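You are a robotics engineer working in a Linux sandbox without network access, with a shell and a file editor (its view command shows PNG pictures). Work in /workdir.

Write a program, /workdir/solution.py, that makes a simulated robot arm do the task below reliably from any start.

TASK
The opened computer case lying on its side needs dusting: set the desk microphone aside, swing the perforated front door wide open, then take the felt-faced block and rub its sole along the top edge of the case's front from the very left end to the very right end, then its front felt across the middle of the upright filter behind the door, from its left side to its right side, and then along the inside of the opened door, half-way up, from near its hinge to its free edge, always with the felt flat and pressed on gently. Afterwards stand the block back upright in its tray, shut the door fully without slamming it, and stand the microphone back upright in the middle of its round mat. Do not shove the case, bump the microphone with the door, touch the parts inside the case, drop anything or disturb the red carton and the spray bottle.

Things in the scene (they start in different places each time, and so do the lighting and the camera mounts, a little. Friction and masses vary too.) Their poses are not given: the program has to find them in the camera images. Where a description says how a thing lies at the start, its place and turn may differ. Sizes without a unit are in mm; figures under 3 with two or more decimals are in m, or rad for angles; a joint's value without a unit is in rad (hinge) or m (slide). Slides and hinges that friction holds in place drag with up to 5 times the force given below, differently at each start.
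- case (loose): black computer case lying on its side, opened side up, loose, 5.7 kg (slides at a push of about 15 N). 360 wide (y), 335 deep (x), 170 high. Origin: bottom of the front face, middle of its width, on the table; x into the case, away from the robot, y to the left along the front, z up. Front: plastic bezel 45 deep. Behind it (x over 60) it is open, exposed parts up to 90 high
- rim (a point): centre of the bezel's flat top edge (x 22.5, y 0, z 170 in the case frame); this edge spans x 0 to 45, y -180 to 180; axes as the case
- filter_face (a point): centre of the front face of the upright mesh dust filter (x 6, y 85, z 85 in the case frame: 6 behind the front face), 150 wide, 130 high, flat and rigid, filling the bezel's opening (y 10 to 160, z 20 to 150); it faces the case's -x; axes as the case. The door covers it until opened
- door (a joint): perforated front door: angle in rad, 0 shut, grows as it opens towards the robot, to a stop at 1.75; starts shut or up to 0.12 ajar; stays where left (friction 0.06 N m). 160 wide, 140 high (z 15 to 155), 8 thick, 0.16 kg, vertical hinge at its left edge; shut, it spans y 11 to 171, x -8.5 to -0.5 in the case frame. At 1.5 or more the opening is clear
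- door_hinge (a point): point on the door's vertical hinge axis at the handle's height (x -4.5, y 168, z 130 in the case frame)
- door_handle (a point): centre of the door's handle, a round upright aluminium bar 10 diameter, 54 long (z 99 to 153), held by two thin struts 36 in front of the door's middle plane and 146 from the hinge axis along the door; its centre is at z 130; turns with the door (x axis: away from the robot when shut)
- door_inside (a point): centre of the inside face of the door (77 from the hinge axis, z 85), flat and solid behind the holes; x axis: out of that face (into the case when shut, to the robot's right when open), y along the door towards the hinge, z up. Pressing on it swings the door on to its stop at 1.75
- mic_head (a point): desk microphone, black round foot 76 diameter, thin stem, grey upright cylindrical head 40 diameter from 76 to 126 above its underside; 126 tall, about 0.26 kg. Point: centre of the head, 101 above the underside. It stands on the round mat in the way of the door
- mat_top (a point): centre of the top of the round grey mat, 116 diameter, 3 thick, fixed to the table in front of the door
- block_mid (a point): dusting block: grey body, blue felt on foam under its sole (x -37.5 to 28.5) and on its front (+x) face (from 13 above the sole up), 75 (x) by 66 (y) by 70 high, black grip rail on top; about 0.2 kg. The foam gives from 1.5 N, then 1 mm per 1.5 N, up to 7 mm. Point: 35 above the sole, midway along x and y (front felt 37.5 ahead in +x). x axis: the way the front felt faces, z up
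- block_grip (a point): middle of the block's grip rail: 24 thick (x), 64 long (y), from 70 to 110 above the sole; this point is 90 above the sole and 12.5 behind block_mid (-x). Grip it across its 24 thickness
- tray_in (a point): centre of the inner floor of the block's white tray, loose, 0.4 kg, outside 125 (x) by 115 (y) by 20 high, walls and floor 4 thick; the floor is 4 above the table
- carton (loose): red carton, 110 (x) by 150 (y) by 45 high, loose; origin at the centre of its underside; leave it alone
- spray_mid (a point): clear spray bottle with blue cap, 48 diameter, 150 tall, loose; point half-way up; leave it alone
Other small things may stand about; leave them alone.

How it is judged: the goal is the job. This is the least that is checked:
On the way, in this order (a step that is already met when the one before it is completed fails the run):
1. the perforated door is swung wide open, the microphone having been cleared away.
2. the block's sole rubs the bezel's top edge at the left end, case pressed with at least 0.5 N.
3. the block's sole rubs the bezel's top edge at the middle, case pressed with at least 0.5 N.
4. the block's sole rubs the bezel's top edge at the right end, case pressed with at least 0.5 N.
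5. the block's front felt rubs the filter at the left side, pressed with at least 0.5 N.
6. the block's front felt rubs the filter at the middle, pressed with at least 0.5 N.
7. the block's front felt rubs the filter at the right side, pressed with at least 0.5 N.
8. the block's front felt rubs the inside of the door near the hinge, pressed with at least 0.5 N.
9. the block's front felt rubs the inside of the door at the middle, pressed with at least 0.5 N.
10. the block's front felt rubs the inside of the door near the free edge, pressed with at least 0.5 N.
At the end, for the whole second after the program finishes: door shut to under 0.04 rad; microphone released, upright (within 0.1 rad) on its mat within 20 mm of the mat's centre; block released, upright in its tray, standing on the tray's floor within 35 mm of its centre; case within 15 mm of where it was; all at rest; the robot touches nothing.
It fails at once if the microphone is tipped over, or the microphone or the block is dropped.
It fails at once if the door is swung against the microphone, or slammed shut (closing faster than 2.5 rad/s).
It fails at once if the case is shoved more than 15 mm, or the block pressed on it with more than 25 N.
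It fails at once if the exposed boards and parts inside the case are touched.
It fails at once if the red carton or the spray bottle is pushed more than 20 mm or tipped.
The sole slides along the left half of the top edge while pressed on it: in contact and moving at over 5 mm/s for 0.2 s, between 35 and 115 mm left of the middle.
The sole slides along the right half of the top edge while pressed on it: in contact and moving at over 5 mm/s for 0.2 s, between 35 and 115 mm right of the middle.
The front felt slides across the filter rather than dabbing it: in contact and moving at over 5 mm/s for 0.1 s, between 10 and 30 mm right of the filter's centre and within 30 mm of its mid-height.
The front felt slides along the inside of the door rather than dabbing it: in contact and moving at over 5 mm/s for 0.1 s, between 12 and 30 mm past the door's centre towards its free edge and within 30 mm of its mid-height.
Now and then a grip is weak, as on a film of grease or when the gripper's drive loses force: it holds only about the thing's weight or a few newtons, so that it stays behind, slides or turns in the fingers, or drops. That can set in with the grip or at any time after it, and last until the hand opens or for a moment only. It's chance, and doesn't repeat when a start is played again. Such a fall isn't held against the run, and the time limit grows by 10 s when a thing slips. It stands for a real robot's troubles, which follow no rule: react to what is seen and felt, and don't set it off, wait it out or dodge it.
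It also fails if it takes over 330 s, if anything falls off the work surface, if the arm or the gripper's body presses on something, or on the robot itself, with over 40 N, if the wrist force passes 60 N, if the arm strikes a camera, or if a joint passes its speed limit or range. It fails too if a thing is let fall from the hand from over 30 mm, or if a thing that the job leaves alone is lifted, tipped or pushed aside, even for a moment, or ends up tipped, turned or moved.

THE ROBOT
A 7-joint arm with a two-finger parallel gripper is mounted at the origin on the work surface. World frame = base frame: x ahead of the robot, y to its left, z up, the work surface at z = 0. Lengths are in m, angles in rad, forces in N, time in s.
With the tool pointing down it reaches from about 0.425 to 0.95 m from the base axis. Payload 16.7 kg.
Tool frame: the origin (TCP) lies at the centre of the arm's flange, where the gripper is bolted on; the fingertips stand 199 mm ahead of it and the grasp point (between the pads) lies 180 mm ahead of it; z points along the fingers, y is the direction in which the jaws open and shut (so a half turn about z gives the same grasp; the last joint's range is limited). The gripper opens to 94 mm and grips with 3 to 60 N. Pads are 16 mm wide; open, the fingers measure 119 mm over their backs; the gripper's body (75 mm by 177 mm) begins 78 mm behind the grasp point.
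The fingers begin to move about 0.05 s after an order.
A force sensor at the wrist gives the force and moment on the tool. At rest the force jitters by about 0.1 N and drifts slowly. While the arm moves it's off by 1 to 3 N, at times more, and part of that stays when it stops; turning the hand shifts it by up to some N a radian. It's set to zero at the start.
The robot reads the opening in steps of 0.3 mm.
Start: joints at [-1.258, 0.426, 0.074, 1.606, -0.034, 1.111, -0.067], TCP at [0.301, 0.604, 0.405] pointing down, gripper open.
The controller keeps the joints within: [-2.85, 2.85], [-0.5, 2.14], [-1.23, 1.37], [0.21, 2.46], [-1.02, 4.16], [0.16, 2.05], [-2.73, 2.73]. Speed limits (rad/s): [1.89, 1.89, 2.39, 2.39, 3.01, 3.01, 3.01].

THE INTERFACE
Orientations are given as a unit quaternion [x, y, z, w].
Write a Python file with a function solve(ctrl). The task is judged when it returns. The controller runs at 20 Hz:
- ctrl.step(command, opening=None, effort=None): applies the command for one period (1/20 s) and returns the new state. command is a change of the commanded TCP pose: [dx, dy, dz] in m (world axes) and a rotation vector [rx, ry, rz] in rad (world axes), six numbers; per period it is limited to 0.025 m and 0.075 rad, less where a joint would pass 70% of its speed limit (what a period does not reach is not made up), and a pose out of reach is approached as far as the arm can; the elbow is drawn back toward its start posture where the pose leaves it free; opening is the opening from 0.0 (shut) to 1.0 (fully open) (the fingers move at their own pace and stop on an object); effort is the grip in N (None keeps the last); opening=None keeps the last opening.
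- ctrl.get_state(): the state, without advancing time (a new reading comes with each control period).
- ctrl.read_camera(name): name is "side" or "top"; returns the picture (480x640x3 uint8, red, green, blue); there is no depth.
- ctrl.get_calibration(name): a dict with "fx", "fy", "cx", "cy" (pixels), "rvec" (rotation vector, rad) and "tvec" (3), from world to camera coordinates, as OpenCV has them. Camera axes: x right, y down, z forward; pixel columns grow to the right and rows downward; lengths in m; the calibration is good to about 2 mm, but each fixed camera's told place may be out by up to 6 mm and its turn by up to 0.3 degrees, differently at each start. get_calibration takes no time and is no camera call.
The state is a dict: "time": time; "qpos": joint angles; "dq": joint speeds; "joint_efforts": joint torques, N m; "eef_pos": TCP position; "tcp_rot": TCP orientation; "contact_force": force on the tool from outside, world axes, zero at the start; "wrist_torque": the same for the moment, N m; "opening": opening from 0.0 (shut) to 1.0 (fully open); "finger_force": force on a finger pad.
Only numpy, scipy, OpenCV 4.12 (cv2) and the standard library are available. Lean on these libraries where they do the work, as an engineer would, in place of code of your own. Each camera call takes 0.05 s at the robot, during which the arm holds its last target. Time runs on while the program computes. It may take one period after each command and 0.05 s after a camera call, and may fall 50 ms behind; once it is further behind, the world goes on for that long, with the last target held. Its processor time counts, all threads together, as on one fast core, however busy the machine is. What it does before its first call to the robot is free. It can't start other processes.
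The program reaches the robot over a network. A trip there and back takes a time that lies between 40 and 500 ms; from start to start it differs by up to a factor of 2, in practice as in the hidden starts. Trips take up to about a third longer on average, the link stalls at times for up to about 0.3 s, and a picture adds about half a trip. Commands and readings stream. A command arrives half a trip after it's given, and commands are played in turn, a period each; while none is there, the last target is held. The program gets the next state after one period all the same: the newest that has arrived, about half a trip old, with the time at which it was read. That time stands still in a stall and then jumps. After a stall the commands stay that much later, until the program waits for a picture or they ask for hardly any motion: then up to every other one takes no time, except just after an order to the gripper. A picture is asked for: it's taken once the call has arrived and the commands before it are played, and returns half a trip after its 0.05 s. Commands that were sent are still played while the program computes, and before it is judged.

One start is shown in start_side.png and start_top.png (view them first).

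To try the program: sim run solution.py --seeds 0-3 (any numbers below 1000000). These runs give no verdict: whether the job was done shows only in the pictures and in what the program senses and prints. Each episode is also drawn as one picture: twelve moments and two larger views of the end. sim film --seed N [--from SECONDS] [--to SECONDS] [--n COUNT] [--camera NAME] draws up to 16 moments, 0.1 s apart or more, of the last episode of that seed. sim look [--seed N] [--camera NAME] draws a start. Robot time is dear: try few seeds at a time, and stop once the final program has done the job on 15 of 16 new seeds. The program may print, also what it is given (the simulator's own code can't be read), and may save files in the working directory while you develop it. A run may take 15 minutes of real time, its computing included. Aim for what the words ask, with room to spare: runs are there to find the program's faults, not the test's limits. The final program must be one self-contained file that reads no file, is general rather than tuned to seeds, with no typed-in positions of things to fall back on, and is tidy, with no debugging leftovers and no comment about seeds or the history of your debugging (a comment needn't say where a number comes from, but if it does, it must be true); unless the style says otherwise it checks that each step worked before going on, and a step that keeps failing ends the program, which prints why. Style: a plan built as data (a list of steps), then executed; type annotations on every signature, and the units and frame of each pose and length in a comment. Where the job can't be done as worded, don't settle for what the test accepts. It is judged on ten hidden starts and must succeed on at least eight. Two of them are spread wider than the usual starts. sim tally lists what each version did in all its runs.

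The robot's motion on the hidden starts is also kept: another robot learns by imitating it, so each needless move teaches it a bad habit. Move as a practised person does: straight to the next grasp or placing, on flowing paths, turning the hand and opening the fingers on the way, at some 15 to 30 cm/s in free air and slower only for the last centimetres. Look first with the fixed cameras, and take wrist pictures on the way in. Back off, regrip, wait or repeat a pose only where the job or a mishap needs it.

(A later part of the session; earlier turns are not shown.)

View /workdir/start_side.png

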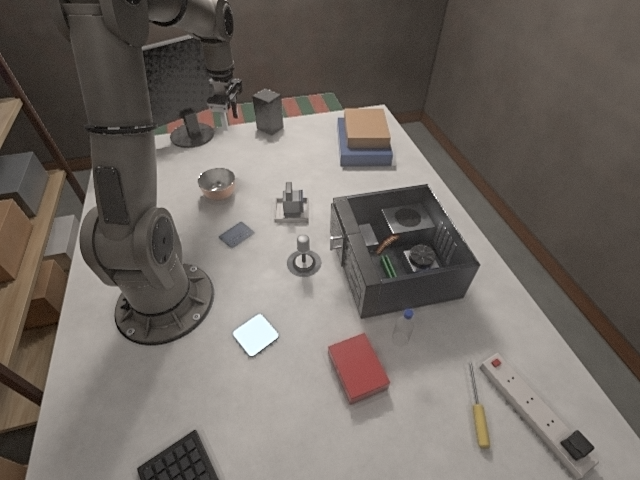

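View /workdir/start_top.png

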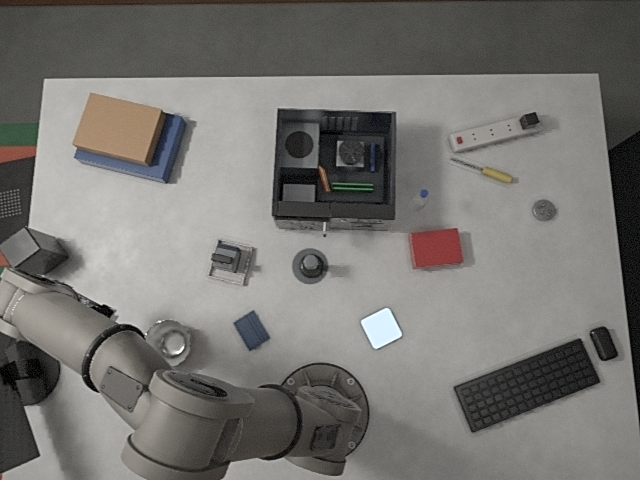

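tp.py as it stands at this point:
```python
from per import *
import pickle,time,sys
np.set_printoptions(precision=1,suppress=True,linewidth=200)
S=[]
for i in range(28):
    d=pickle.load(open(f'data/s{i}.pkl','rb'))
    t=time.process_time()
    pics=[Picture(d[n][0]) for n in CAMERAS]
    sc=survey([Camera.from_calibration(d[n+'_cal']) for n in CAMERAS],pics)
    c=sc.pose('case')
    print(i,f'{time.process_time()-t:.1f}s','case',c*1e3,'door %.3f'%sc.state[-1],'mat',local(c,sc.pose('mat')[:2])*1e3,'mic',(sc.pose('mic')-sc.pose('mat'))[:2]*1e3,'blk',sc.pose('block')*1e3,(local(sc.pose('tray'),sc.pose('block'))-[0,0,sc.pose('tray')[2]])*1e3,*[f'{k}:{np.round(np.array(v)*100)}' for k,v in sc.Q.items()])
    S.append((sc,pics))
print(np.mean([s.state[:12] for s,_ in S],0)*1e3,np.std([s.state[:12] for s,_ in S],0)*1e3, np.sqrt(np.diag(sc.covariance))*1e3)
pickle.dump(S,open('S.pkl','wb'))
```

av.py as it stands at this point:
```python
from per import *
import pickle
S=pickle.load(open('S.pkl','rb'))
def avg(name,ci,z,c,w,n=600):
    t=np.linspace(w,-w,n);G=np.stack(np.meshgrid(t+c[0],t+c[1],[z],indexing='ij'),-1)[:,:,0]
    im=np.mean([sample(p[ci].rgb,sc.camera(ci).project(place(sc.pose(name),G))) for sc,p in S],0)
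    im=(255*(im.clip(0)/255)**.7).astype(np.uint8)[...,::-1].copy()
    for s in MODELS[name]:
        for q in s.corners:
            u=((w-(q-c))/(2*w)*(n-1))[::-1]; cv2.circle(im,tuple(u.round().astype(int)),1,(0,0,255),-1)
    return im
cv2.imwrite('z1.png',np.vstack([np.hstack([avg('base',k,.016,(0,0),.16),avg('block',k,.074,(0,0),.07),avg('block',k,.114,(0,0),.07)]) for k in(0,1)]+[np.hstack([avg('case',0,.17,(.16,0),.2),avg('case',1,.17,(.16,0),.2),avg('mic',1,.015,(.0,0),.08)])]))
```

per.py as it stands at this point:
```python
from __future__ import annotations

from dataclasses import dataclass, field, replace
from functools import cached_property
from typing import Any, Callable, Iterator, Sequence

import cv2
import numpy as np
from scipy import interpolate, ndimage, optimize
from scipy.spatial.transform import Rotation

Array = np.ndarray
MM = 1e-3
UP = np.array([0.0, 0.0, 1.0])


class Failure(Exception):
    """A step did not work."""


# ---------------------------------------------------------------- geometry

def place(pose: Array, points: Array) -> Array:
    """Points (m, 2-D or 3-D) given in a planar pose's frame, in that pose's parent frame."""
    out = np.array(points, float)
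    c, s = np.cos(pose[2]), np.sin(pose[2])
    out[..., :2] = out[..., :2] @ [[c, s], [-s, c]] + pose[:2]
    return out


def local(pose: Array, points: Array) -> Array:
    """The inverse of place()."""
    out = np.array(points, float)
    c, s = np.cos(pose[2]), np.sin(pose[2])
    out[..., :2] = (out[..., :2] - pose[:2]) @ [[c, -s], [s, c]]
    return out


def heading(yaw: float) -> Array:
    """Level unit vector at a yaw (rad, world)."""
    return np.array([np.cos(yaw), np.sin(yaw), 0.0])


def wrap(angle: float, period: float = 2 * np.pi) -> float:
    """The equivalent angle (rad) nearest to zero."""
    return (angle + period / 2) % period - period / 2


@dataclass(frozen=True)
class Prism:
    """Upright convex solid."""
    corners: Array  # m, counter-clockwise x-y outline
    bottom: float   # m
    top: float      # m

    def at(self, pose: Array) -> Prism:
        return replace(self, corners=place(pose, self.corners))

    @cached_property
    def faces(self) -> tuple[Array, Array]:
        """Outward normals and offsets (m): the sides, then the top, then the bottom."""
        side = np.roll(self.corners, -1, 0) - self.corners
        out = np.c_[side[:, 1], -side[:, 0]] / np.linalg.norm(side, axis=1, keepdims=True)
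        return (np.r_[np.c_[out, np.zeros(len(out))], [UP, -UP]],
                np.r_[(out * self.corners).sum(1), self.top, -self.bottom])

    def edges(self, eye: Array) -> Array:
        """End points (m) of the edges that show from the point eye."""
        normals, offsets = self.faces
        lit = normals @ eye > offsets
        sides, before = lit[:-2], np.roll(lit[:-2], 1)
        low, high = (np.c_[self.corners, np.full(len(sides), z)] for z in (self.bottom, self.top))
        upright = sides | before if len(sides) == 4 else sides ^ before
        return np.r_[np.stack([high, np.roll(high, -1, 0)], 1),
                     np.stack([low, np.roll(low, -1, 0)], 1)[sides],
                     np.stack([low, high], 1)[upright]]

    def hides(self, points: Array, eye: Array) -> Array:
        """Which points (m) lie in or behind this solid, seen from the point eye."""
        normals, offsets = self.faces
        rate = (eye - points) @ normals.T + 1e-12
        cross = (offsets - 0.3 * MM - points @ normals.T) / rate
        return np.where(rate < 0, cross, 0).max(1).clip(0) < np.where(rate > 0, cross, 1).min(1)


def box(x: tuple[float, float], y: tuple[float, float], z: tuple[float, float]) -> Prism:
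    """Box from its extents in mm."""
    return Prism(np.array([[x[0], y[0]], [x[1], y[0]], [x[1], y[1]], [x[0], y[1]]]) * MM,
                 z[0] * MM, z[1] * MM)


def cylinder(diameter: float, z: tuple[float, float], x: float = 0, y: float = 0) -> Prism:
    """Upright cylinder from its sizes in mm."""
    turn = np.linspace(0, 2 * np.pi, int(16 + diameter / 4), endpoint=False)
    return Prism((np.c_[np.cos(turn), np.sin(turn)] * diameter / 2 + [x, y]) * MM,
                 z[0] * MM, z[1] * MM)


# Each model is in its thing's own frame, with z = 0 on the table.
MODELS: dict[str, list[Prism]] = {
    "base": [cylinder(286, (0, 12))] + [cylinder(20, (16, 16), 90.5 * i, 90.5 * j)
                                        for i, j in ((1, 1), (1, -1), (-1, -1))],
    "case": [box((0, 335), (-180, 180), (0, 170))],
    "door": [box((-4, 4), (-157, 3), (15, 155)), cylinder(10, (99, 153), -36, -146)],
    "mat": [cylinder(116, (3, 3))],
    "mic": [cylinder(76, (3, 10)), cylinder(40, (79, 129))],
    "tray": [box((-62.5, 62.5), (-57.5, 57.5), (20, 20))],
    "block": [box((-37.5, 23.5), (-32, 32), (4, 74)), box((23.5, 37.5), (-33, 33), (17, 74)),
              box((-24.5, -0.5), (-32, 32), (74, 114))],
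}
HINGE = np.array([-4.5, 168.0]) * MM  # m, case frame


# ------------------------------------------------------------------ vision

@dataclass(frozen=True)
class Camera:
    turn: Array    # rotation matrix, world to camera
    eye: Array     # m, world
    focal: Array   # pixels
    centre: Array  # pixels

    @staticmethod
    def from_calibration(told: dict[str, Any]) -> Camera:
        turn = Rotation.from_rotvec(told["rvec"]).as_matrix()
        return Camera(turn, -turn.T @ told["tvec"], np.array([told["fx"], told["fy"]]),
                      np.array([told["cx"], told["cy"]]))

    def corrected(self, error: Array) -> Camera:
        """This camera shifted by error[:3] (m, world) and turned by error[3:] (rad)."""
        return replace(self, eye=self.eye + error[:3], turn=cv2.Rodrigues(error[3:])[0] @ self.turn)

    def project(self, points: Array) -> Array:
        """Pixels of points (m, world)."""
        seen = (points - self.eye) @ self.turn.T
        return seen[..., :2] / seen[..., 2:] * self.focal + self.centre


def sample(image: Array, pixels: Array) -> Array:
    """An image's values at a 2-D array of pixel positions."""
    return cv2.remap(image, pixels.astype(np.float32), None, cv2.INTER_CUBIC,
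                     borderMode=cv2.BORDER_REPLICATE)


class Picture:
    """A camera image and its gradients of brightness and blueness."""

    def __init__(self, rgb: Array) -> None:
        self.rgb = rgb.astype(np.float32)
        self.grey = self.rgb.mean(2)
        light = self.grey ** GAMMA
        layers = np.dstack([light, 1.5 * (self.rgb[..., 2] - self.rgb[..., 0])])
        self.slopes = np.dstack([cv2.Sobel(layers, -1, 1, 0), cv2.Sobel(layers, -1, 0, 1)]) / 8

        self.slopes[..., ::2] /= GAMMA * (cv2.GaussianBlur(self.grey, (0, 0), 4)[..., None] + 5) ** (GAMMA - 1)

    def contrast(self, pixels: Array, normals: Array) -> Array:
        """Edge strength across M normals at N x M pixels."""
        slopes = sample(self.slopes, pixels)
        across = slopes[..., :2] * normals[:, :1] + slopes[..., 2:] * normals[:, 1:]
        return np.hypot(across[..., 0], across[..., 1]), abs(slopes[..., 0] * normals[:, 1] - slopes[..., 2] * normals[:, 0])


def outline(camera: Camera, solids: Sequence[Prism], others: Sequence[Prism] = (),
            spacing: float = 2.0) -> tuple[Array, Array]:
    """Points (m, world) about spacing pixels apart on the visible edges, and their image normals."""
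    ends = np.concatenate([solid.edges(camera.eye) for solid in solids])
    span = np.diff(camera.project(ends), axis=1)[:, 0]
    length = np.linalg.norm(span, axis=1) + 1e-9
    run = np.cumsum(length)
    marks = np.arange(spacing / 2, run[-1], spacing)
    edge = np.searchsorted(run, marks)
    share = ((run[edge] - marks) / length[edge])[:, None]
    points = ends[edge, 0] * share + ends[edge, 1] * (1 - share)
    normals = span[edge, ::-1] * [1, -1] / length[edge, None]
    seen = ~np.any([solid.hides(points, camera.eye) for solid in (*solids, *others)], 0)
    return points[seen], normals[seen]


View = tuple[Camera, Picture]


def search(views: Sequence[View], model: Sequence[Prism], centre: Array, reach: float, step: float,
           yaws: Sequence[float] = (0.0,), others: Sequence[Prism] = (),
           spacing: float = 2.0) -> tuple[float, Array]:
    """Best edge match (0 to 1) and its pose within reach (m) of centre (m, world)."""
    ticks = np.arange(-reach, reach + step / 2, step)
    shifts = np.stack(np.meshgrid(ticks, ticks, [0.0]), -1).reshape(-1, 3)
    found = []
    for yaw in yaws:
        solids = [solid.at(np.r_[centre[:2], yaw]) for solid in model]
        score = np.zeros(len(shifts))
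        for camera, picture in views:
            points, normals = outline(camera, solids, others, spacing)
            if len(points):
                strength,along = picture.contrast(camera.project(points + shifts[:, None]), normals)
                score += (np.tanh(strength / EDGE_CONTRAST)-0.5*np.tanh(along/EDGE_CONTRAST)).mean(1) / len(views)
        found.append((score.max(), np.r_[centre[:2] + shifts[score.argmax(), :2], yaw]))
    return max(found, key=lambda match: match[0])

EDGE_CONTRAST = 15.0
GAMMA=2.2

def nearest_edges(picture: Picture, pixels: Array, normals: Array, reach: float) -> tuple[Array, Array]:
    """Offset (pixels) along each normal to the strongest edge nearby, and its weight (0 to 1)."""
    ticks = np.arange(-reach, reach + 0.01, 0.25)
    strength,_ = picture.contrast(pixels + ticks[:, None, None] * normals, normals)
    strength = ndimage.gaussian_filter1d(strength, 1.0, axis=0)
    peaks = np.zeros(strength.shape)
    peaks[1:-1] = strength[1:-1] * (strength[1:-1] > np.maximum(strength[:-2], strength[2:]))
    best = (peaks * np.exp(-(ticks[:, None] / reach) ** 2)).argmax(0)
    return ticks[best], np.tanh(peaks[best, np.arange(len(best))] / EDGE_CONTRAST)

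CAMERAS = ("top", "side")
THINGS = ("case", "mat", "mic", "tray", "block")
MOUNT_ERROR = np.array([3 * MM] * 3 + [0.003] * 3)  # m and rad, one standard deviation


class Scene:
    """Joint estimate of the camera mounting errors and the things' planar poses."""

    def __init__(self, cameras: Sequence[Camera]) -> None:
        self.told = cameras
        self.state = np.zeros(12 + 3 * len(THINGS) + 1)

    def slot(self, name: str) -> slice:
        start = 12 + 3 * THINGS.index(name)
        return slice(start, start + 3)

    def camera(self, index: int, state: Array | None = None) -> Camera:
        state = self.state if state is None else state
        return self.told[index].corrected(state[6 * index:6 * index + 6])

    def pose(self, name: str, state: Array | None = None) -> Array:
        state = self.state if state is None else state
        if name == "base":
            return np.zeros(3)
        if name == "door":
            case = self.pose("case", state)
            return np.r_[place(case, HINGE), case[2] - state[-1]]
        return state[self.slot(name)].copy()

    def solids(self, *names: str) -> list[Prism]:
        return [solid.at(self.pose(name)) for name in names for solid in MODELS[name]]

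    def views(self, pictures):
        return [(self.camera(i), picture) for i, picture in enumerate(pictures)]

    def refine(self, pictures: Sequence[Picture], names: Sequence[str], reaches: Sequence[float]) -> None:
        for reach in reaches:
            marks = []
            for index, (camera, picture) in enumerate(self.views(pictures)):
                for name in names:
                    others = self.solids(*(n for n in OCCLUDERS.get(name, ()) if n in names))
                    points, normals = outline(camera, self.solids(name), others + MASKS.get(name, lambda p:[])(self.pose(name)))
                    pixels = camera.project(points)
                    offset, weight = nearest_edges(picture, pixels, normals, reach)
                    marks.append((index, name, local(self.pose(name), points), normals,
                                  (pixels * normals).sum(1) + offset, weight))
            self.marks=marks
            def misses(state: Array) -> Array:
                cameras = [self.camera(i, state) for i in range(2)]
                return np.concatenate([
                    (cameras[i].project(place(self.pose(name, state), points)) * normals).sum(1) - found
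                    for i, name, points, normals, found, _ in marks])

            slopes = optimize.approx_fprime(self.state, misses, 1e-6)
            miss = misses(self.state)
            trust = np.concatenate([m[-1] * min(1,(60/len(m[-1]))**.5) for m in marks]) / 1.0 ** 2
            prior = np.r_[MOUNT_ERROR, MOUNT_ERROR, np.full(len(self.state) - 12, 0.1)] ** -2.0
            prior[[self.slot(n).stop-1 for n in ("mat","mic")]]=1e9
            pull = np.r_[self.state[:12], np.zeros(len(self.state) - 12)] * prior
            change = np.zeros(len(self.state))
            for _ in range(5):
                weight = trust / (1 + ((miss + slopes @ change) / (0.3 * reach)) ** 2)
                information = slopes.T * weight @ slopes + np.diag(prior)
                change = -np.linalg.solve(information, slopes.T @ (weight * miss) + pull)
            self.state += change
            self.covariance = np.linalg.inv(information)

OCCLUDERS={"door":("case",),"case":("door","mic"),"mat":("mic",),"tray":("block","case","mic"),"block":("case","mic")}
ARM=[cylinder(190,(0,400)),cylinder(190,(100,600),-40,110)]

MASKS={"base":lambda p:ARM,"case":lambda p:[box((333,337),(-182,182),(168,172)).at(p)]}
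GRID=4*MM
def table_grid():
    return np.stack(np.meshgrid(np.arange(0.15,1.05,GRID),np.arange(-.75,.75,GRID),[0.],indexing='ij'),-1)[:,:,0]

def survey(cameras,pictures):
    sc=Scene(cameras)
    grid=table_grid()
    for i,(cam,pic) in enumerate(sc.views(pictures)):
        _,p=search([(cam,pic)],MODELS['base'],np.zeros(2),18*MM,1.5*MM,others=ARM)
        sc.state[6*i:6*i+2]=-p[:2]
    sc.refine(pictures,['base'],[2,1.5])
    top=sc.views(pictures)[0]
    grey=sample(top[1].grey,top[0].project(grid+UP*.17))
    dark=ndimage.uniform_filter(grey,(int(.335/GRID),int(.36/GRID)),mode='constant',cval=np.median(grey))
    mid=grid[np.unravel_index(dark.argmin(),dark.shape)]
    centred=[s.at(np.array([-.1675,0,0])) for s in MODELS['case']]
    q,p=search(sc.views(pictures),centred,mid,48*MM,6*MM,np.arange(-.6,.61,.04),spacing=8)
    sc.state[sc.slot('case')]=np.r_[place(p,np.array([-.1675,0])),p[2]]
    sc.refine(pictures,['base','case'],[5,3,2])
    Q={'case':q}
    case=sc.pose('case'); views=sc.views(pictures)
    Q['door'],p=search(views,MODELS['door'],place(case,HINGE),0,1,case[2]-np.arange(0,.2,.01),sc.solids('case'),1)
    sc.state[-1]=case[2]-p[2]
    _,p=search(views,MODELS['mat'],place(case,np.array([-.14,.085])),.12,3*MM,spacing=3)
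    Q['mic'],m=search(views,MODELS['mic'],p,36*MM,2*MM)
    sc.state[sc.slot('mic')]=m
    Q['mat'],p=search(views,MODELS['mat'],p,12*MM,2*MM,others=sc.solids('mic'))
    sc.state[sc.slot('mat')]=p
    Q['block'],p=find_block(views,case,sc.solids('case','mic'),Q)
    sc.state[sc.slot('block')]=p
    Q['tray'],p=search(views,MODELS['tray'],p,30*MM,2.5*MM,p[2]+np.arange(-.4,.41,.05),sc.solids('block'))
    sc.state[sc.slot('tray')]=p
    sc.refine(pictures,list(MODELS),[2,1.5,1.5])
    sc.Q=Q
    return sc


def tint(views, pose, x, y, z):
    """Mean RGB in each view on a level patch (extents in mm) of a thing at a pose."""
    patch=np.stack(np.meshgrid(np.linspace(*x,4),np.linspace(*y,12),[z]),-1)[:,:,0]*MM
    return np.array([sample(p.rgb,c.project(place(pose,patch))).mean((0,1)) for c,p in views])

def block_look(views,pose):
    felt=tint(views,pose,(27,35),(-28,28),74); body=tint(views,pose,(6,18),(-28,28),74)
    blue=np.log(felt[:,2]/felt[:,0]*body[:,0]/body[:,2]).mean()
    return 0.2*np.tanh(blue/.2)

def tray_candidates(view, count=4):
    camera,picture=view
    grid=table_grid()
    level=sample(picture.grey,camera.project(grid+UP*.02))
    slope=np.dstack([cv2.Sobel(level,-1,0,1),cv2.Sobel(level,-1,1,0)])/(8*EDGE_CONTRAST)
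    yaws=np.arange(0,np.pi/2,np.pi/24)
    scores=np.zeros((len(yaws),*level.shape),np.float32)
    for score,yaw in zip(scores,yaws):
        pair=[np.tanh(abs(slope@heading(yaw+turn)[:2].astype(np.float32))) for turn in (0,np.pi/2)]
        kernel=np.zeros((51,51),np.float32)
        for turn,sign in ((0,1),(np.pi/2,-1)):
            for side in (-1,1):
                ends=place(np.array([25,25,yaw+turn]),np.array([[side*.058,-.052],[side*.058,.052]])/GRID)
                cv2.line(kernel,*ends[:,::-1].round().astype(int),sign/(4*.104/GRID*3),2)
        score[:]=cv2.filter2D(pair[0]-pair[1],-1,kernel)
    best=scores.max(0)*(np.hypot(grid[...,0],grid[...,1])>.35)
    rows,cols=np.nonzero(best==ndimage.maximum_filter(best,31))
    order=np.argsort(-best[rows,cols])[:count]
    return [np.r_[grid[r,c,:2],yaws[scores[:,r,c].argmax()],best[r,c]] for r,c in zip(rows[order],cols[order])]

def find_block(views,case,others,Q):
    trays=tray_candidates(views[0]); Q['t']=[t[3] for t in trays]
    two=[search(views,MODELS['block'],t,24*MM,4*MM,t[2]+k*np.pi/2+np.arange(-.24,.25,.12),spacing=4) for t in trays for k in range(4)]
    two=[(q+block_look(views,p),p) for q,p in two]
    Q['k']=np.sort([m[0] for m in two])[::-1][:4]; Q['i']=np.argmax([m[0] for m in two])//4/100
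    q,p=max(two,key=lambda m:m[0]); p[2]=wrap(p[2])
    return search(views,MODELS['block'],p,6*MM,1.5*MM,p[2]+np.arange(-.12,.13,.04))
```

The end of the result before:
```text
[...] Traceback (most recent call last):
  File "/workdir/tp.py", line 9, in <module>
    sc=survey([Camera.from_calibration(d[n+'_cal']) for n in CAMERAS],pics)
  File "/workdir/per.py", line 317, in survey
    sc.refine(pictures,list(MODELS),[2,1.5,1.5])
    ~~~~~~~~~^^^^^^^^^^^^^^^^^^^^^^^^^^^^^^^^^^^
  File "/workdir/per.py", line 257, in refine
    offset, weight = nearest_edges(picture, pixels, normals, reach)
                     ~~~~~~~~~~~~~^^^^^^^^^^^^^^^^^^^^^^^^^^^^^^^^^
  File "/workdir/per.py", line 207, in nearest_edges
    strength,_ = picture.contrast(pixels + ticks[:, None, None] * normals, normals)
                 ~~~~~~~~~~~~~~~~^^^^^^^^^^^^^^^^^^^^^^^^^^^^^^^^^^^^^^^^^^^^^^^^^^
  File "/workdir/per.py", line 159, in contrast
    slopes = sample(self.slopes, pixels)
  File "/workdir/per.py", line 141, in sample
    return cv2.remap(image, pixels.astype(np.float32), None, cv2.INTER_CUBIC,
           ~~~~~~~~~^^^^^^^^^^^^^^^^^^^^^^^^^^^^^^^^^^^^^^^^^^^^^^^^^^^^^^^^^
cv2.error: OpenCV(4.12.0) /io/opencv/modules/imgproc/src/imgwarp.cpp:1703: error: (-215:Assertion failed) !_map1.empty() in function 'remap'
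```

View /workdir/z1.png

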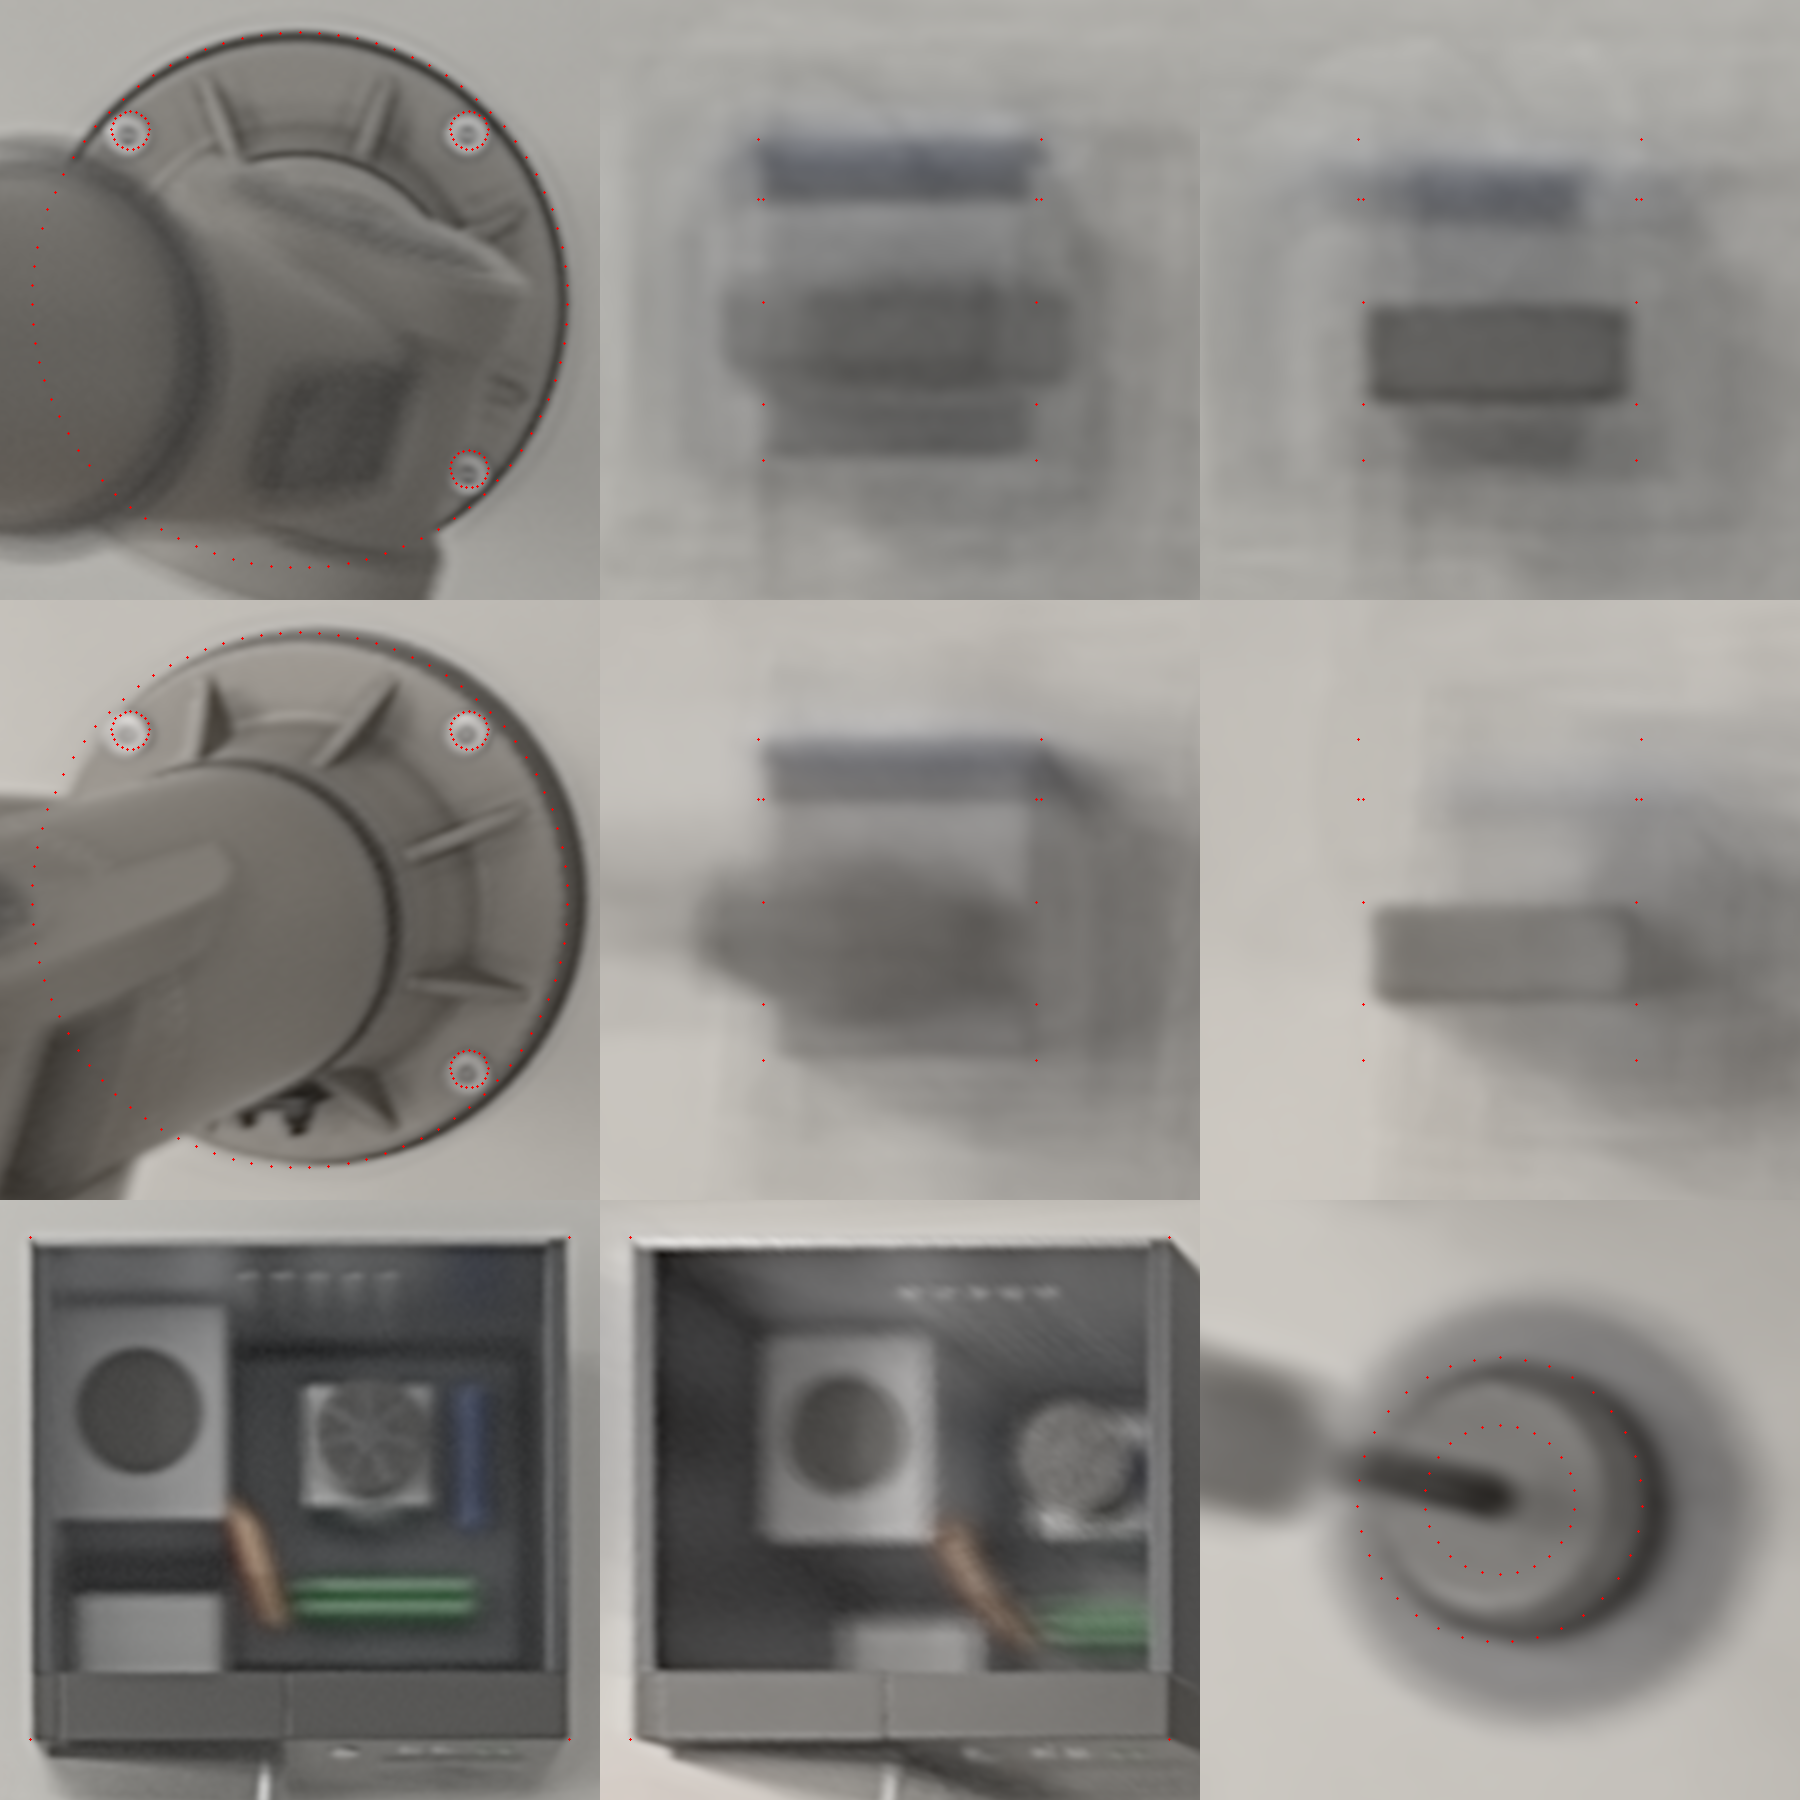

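```bash
cd /workdir; python3 - <<'E'
s=open('per.py').read()
s=s.replace("def tray_candidates(view, count=4):","def tray_candidates(view, case, count=4):").replace("tray_candidates(views[0])","tray_candidates(views[0],case)")
s=s.replace("    best=scores.max(0)*(np.hypot(grid[...,0],grid[...,1])>.35)\n","""    core=np.log(cv2.GaussianBlur(sample(picture.rgb,camera.project(grid+UP*.07)),(0,0),.02/GRID)+5)
    shade=core.max(2)
    dark=(ndimage.grey_closing(shade,int(.15/GRID))-shade).clip(0,.3)
    colour=np.ptp(core-np.median(core,(0,1)),axis=2)
    inc=local(case,grid)
    best=(scores.max(0)+dark-colour)*(np.hypot(grid[...,0],grid[...,1])>.33)*~((inc[...,0]>-.05)&(abs(inc[...,1])<.22))
""")
s=s.replace("    blue=np.log(felt[:,2]/felt[:,0]*body[:,0]/body[:,2]).mean()\n","""    table=np.array([np.median(p.rgb[::8,::8],(0,1)) for _,p in views])
    felt,body,table=(np.log(c[:,2]/c[:,0]).mean() for c in (felt,body,table))
    blue=felt-table-abs(body-table)
""").replace("return 0.2*np.tanh(blue/.2)","return 0.2*np.tanh(blue/.15)")
s=s.replace("                    pixels = camera.project(points)\n","                    if not len(points): continue\n                    pixels = camera.project(points)\n")
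open('per.py','w').write(s)
E
OMP_NUM_THREADS=1 python3 tp.py | sed 's/case \[.*blk/blk/'; python3 av.py
```

View /workdir/z1.png

```text
0 1.1s blk [ 449.8  417.8 -253. ] [-13.3   4.8  32.3] case:60.0 door:61.0 mic:58.0 mat:86.0 t:[55. 51. 50. 49.] k:[65. 48. 34. 32.] i:0.0 block:56.0 tray:60.0
1 1.8s blk [ 403.9 -487.2  -31.5] [ -5.8  -2.  111.7] case:56.0 door:47.0 mic:45.0 mat:84.0 t:[74. 52. 48. 44.] k:[59. 31. 29. 27.] i:0.0 block:48.0 tray:58.0
2 1.3s blk [479.9 502.9 242.4] [  1.3   8.9 -42.2] case:65.0 door:63.0 mic:49.0 mat:90.0 t:[64. 54. 46. 45.] k:[64. 45. 34. 32.] i:0.0 block:52.0 tray:61.0
3 1.2s blk [ 427.3 -366.   326.9] [ 11.2  -5.2 112.9] case:65.0 door:56.0 mic:60.0 mat:86.0 t:[66. 55. 54. 53.] k:[63. 42. 31. 30.] i:0.0 block:54.0 tray:62.0
4 1.3s blk [ 410.5 -322.9   61.7] [15.6  2.4 14. ] case:61.0 door:59.0 mic:51.0 mat:88.0 t:[68. 52. 50. 46.] k:[59. 39. 30. 30.] i:0.0 block:51.0 tray:60.0
5 1.4s blk [535.7 356.9 -57.8] [-3.1  8.9 33.6] case:53.0 door:51.0 mic:57.0 mat:82.0 t:[70. 50. 49. 40.] k:[61. 40. 35. 35.] i:0.0 block:54.0 tray:53.0
6 1.5s blk [388.2 470.6 358.8] [-13.8  -3.4  73.7] case:55.0 door:53.0 mic:54.0 mat:86.0 t:[65. 50. 44. 43.] k:[58. 43. 33. 32.] i:0.0 block:50.0 tray:54.0
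7 1.5s blk [ 354.3 -374.4 -177.9] [  -3.8    3.  -115.3] case:62.0 door:56.0 mic:55.0 mat:86.0 t:[56. 51. 50. 48.] k:[65. 42. 34. 30.] i:0.0 block:53.0 tray:53.0
8 1.3s blk [ 340.6 -296.1  -13. ] [  -3.4   -1.1 -113.3] case:59.0 door:59.0 mic:52.0 mat:86.0 t:[54. 50. 49. 47.] k:[62. 46. 29. 27.] i:0.0 block:53.0 tray:50.0
9 1.3s blk [400.5 383.3 393. ] [ 8.1 10.7 85.6] case:56.0 door:52.0 mic:55.0 mat:79.0 t:[60. 51. 46. 43.] k:[55. 44. 33. 31.] i:0.0 block:50.0 tray:55.0
10 1.2s blk [ 425.3 -401.3  309.8] [ 8.2 -3.9 16.6] case:51.0 door:51.0 mic:45.0 mat:83.0 t:[63. 50. 45. 42.] k:[57. 38. 29. 26.] i:0.0 block:47.0 tray:58.0
11 1.2s blk [ 402.9 -299.5   49.7] [ -6.    1.9 -48.3] case:57.0 door:53.0 mic:53.0 mat:87.0 t:[68. 59. 52. 52.] k:[59. 38. 28. 28.] i:0.0 block:52.0 tray:58.0
12 1.1s blk [427.1 519.5 214.7] [  11.3   13.3 -108.6] case:50.0 door:43.0 mic:53.0 mat:79.0 t:[60. 50. 44. 43.] k:[65. 40. 37. 36.] i:0.0 block:58.0 tray:71.0
13 1.2s blk [518.1 379.3  75.2] [ 8.2 10.  44.6] case:60.0 door:48.0 mic:57.0 mat:84.0 t:[77. 51. 44. 42.] k:[58. 36. 32. 31.] i:0.0 block:51.0 tray:64.0
14 1.2s blk [ 437.2 -332.   166. ] [ 9.3  3.9 65.5] case:65.0 door:43.0 mic:53.0 mat:83.0 t:[70. 46. 43. 43.] k:[61. 37. 31. 29.] i:0.0 block:50.0 tray:63.0
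15 1.4s blk [ 426.9 -435.8  -81. ] [ 9.5  1.7 77.2] case:60.0 door:50.0 mic:54.0 mat:84.0 t:[71. 50. 45. 42.] k:[55. 33. 30. 30.] i:0.0 block:51.0 tray:66.0
16 1.1s blk [389.6 471.3 404.7] [  -3.9    5.3 -100.2] case:54.0 door:44.0 mic:55.0 mat:79.0 t:[57. 48. 40. 39.] k:[62. 40. 35. 34.] i:0.0 block:52.0 tray:68.0
17 1.2s blk [ 454.7 -409.6 -200.3] [ -5.5   7.4 119. ] case:56.0 door:48.0 mic:50.0 mat:87.0 t:[54. 52. 44. 43.] k:[55. 29. 25. 23.] i:0.0 block:46.0 tray:52.0
18 1.2s blk [ 414.1 -420.  -297.6] [ 8.2 -0.5 90. ] case:59.0 door:50.0 mic:55.0 mat:86.0 t:[52. 48. 45. 41.] k:[64. 42. 31. 30.] i:0.0 block:53.0 tray:53.0
19 1.4s blk [ 441.5 -462.   235.1] [-3.4  3.2 75.9] case:66.0 door:57.0 mic:56.0 mat:84.0 t:[66. 52. 47. 42.] k:[66. 37. 32. 31.] i:0.0 block:50.0 tray:61.0
20 1.1s blk [454.7 347.7 515.4] [ 3.7  6.7 65.4] case:68.0 door:59.0 mic:53.0 mat:89.0 t:[62. 50. 48. 43.] k:[61. 46. 32. 31.] i:0.0 block:51.0 tray:61.0
21 1.3s blk [390.8 306.5 135. ] [  5.7   3.3 -72. ] case:65.0 door:58.0 mic:57.0 mat:85.0 t:[67. 53. 47. 42.] k:[53. 42. 32. 29.] i:0.0 block:50.0 tray:53.0
22 1.2s blk [ 378.3 -387.9  -94.3] [-12.1  -5.9  37.5] case:57.0 door:55.0 mic:51.0 mat:88.0 t:[60. 47. 47. 46.] k:[53. 36. 32. 28.] i:0.0 block:44.0 tray:54.0
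23 1.3s blk [ 466.7  443.7 -135. ] [  3.7   2.2 126.6] case:52.0 door:60.0 mic:56.0 mat:85.0 t:[58. 54. 48. 45.] k:[67. 57. 40. 37.] i:0.0 block:61.0 tray:54.0
24 1.3s blk [ 401.6  352.5 -273.2] [  -1.1    4.7 -113.9] case:62.0 door:61.0 mic:58.0 mat:83.0 t:[51. 48. 47. 46.] k:[68. 50. 34. 33.] i:0.0 block:59.0 tray:55.0
25 1.2s blk [ 379.7 -417.5 -373.3] [-4.5  3.4  0.6] case:55.0 door:47.0 mic:56.0 mat:77.0 t:[59. 48. 44. 41.] k:[64. 41. 37. 37.] i:0.0 block:50.0 tray:60.0
26 1.5s blk [ 445.9 -378.1   74.4] [ 9.8  4.  91.5] case:52.0 door:46.0 mic:50.0 mat:89.0 t:[68. 54. 44. 42.] k:[62. 36. 32. 30.] i:0.0 block:50.0 tray:60.0
27 1.2s blk [ 522.   300.7 -375.2] [ 6.3 -1.5 81.9] case:58.0 door:55.0 mic:56.0 mat:85.0 t:[61. 56. 51. 50.] k:[68. 36. 33. 30.] i:0.0 block:54.0 tray:61.0
[-1.2  0.1  3.   0.7  0.3  1.5 -1.7 -0.4  1.2 -1.6  0.  -0.4] [1.3 1.2 1.2 2.2 2.1 1.4 1.2 1.8 1.6 1.7 1.7 1.6] [ 2.4  2.5  2.   1.5  1.7  2.1  2.1  1.7  1.8  1.6  1.7  1.8  0.8  1.4  2.9  0.7  1.2  0.   0.8  1.2  0.   1.   1.4 12.1  1.   1.5 18.8  4.7]
```

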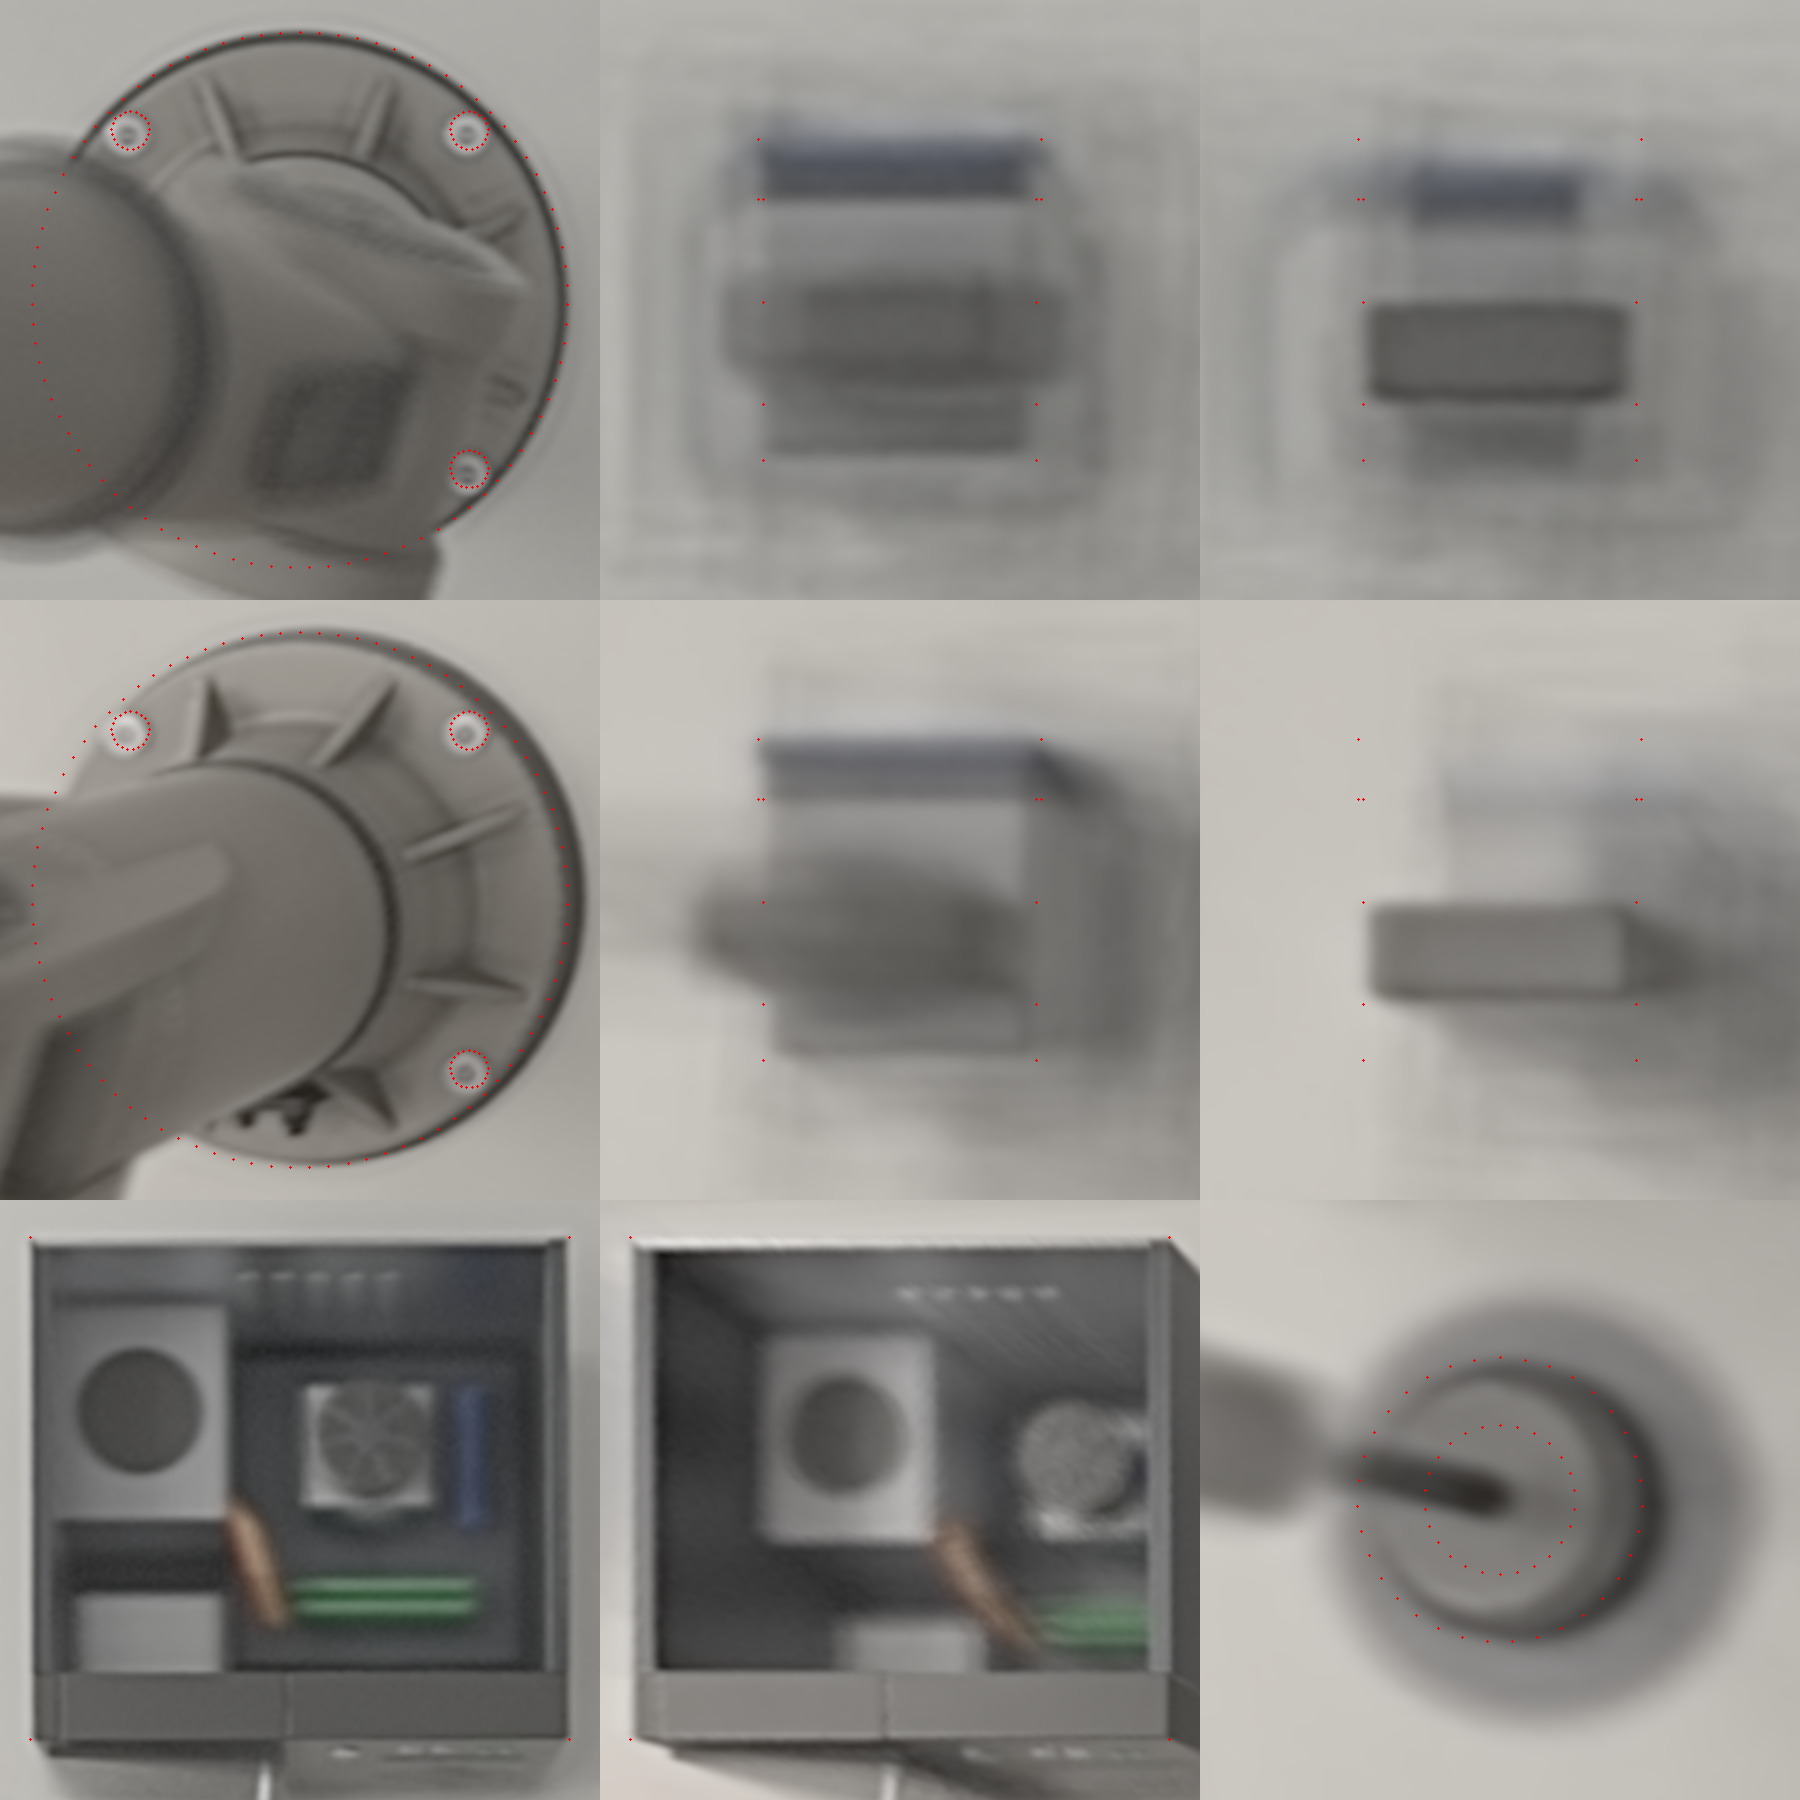

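```bash
cd /workdir; cat > cb.py <<'E'
from per import *
import per,pickle,copy
np.set_printoptions(precision=2,suppress=True,linewidth=200)
S=pickle.load(open('S.pkl','rb'))
# bolt centres by ring matching, relative to the current fit; plate edge radius relative to them
for ci in (0,1):
    t=np.linspace(-.16,.16,641);G=np.stack(np.meshgrid(t,t,[.016],indexing='ij'),-1)[:,:,0]
    im=np.mean([sample(p[ci].grey,sc.camera(ci).project(G)) for sc,p in S],0)
    for b in ((1,1),(1,-1),(-1,-1)):
        c=np.array(b)*.0905
        a=np.linspace(0,6.283,40)
        f=lambda v:ndimage.map_coordinates(im,((v[:2,None]*MM+c[:,None]+np.array([np.cos(a),np.sin(a)])*v[2]*MM)+.16)/.0005,order=3).mean()
        r=optimize.minimize(lambda v:-f(np.r_[v,6.5])+f(np.r_[v,1.5])*.5,[0,0.1],method='Nelder-Mead',options=dict(initial_simplex=[[0,0],[1,0],[0,1]]));print(ci,b,r.x)
    for ang in (30,0,-30,-60,-90,-120,-150):
        rr=np.arange(.132,.159,.0005); pr=np.mean([ndimage.map_coordinates(im,(rr*heading(np.radians(ang+d))[:2,None]+.16)/.0005,order=3) for d in range(-8,9)],0)
        g=np.gradient(pr**2.2); print('  ',ang,rr[g.argmin()]*1e3,rr[g.argmax()]*1e3)
    # with the told cameras
    im=np.mean([sample(p[ci].grey,sc.told[ci].project(G)) for sc,p in S],0)
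    pts=np.array([[0,0,0],[.55,0,.1],[.45,.4,.1],[.45,-.4,.1]])
    print('mean px shift',np.mean([sc.camera(ci).project(pts)-sc.told[ci].project(pts) for sc,p in S],0).ravel(),np.std([sc.camera(ci).project(pts)-sc.told[ci].project(pts) for sc,p in S],0).ravel())
E
python3 cb.py
```

```text
0 (1, 1) [-2.57  2.17]
0 (1, -1) [-2.38  1.57]
0 (-1, -1) [-3.86  0.18]
   30 138.0 145.00000000000003
   0 137.0 144.50000000000003
   -30 136.5 143.50000000000003
   -60 136.0 143.50000000000003
   -90 136.5 144.00000000000003
   -120 138.0 144.50000000000003
   -150 139.5 144.50000000000003
mean px shift [-0.08 -0.97  0.2  -0.54  0.44 -0.81 -0.13 -0.41] [1.51 1.67 1.42 1.54 1.46 1.56 1.56 1.55]
1 (1, 1) [-2.31  3.17]
1 (1, -1) [-1.93  1.91]
1 (-1, -1) [-2.69  1.64]
   30 136.5 141.0
   0 137.0 145.50000000000003
   -30 137.5 150.50000000000003
   -60 138.5 153.50000000000003
   -90 139.5 154.00000000000003
   -120 140.5 151.50000000000003
   -150 140.5 147.00000000000003
mean px shift [0.68 0.63 0.46 0.63 0.43 0.74 0.64 0.49] [1.11 1.19 0.96 1.07 0.92 1.02 1.09 1.35]
```

```bash
cd /workdir; sed -i 's/\[cylinder(286, (0, 12))\]/[cylinder(292, (0, 4)), cylinder(278, (16, 16))]/' per.py; OMP_NUM_THREADS=1 python3 tp.py | tail -1; python3 cb.py
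```

```text
[-0.3 -0.4  2.9 -0.3 -0.2  1.8 -0.3 -1.3  2.5 -1.  -0.8 -0.9] [1.3 1.2 1.3 2.2 2.1 1.6 1.2 1.9 1.7 1.7 1.8 1.7] [ 2.4  2.5  1.9  1.5  1.7  2.1  2.1  1.6  1.7  1.6  1.7  1.7  0.7  1.3  2.9  0.6  1.1  0.   0.7  1.2  0.   1.   1.3 12.2  0.9  1.5 18.9  4.8]
0 (1, 1) [0.04 0.77]
0 (1, -1) [0.25 0.23]
0 (-1, -1) [-1.21 -1.21]
   30 140.0 146.50000000000003
   0 139.5 147.00000000000003
   -30 139.5 146.50000000000003
   -60 138.5 145.50000000000003
   -90 138.0 145.00000000000003
   -120 138.0 144.50000000000003
   -150 138.5 143.00000000000003
mean px shift [-0.55 -0.05 -0.23  0.28 -0.04 -0.01 -0.55  0.45] [1.5  1.66 1.41 1.55 1.46 1.58 1.55 1.55]
1 (1, 1) [-0.21  2.21]
1 (1, -1) [0.07 0.95]
1 (-1, -1) [-1.06  0.81]
   30 138.0 142.50000000000003
   0 139.0 147.50000000000003
   -30 139.5 152.50000000000003
   -60 140.0 155.00000000000003
   -90 140.0 154.50000000000003
   -120 140.5 151.00000000000003
   -150 139.5 146.00000000000003
mean px shift [ 0.02  0.61 -0.37  0.57 -0.31  0.72 -0.31  0.26] [1.16 1.23 0.94 1.08 0.93 1.03 1.08 1.37]
```

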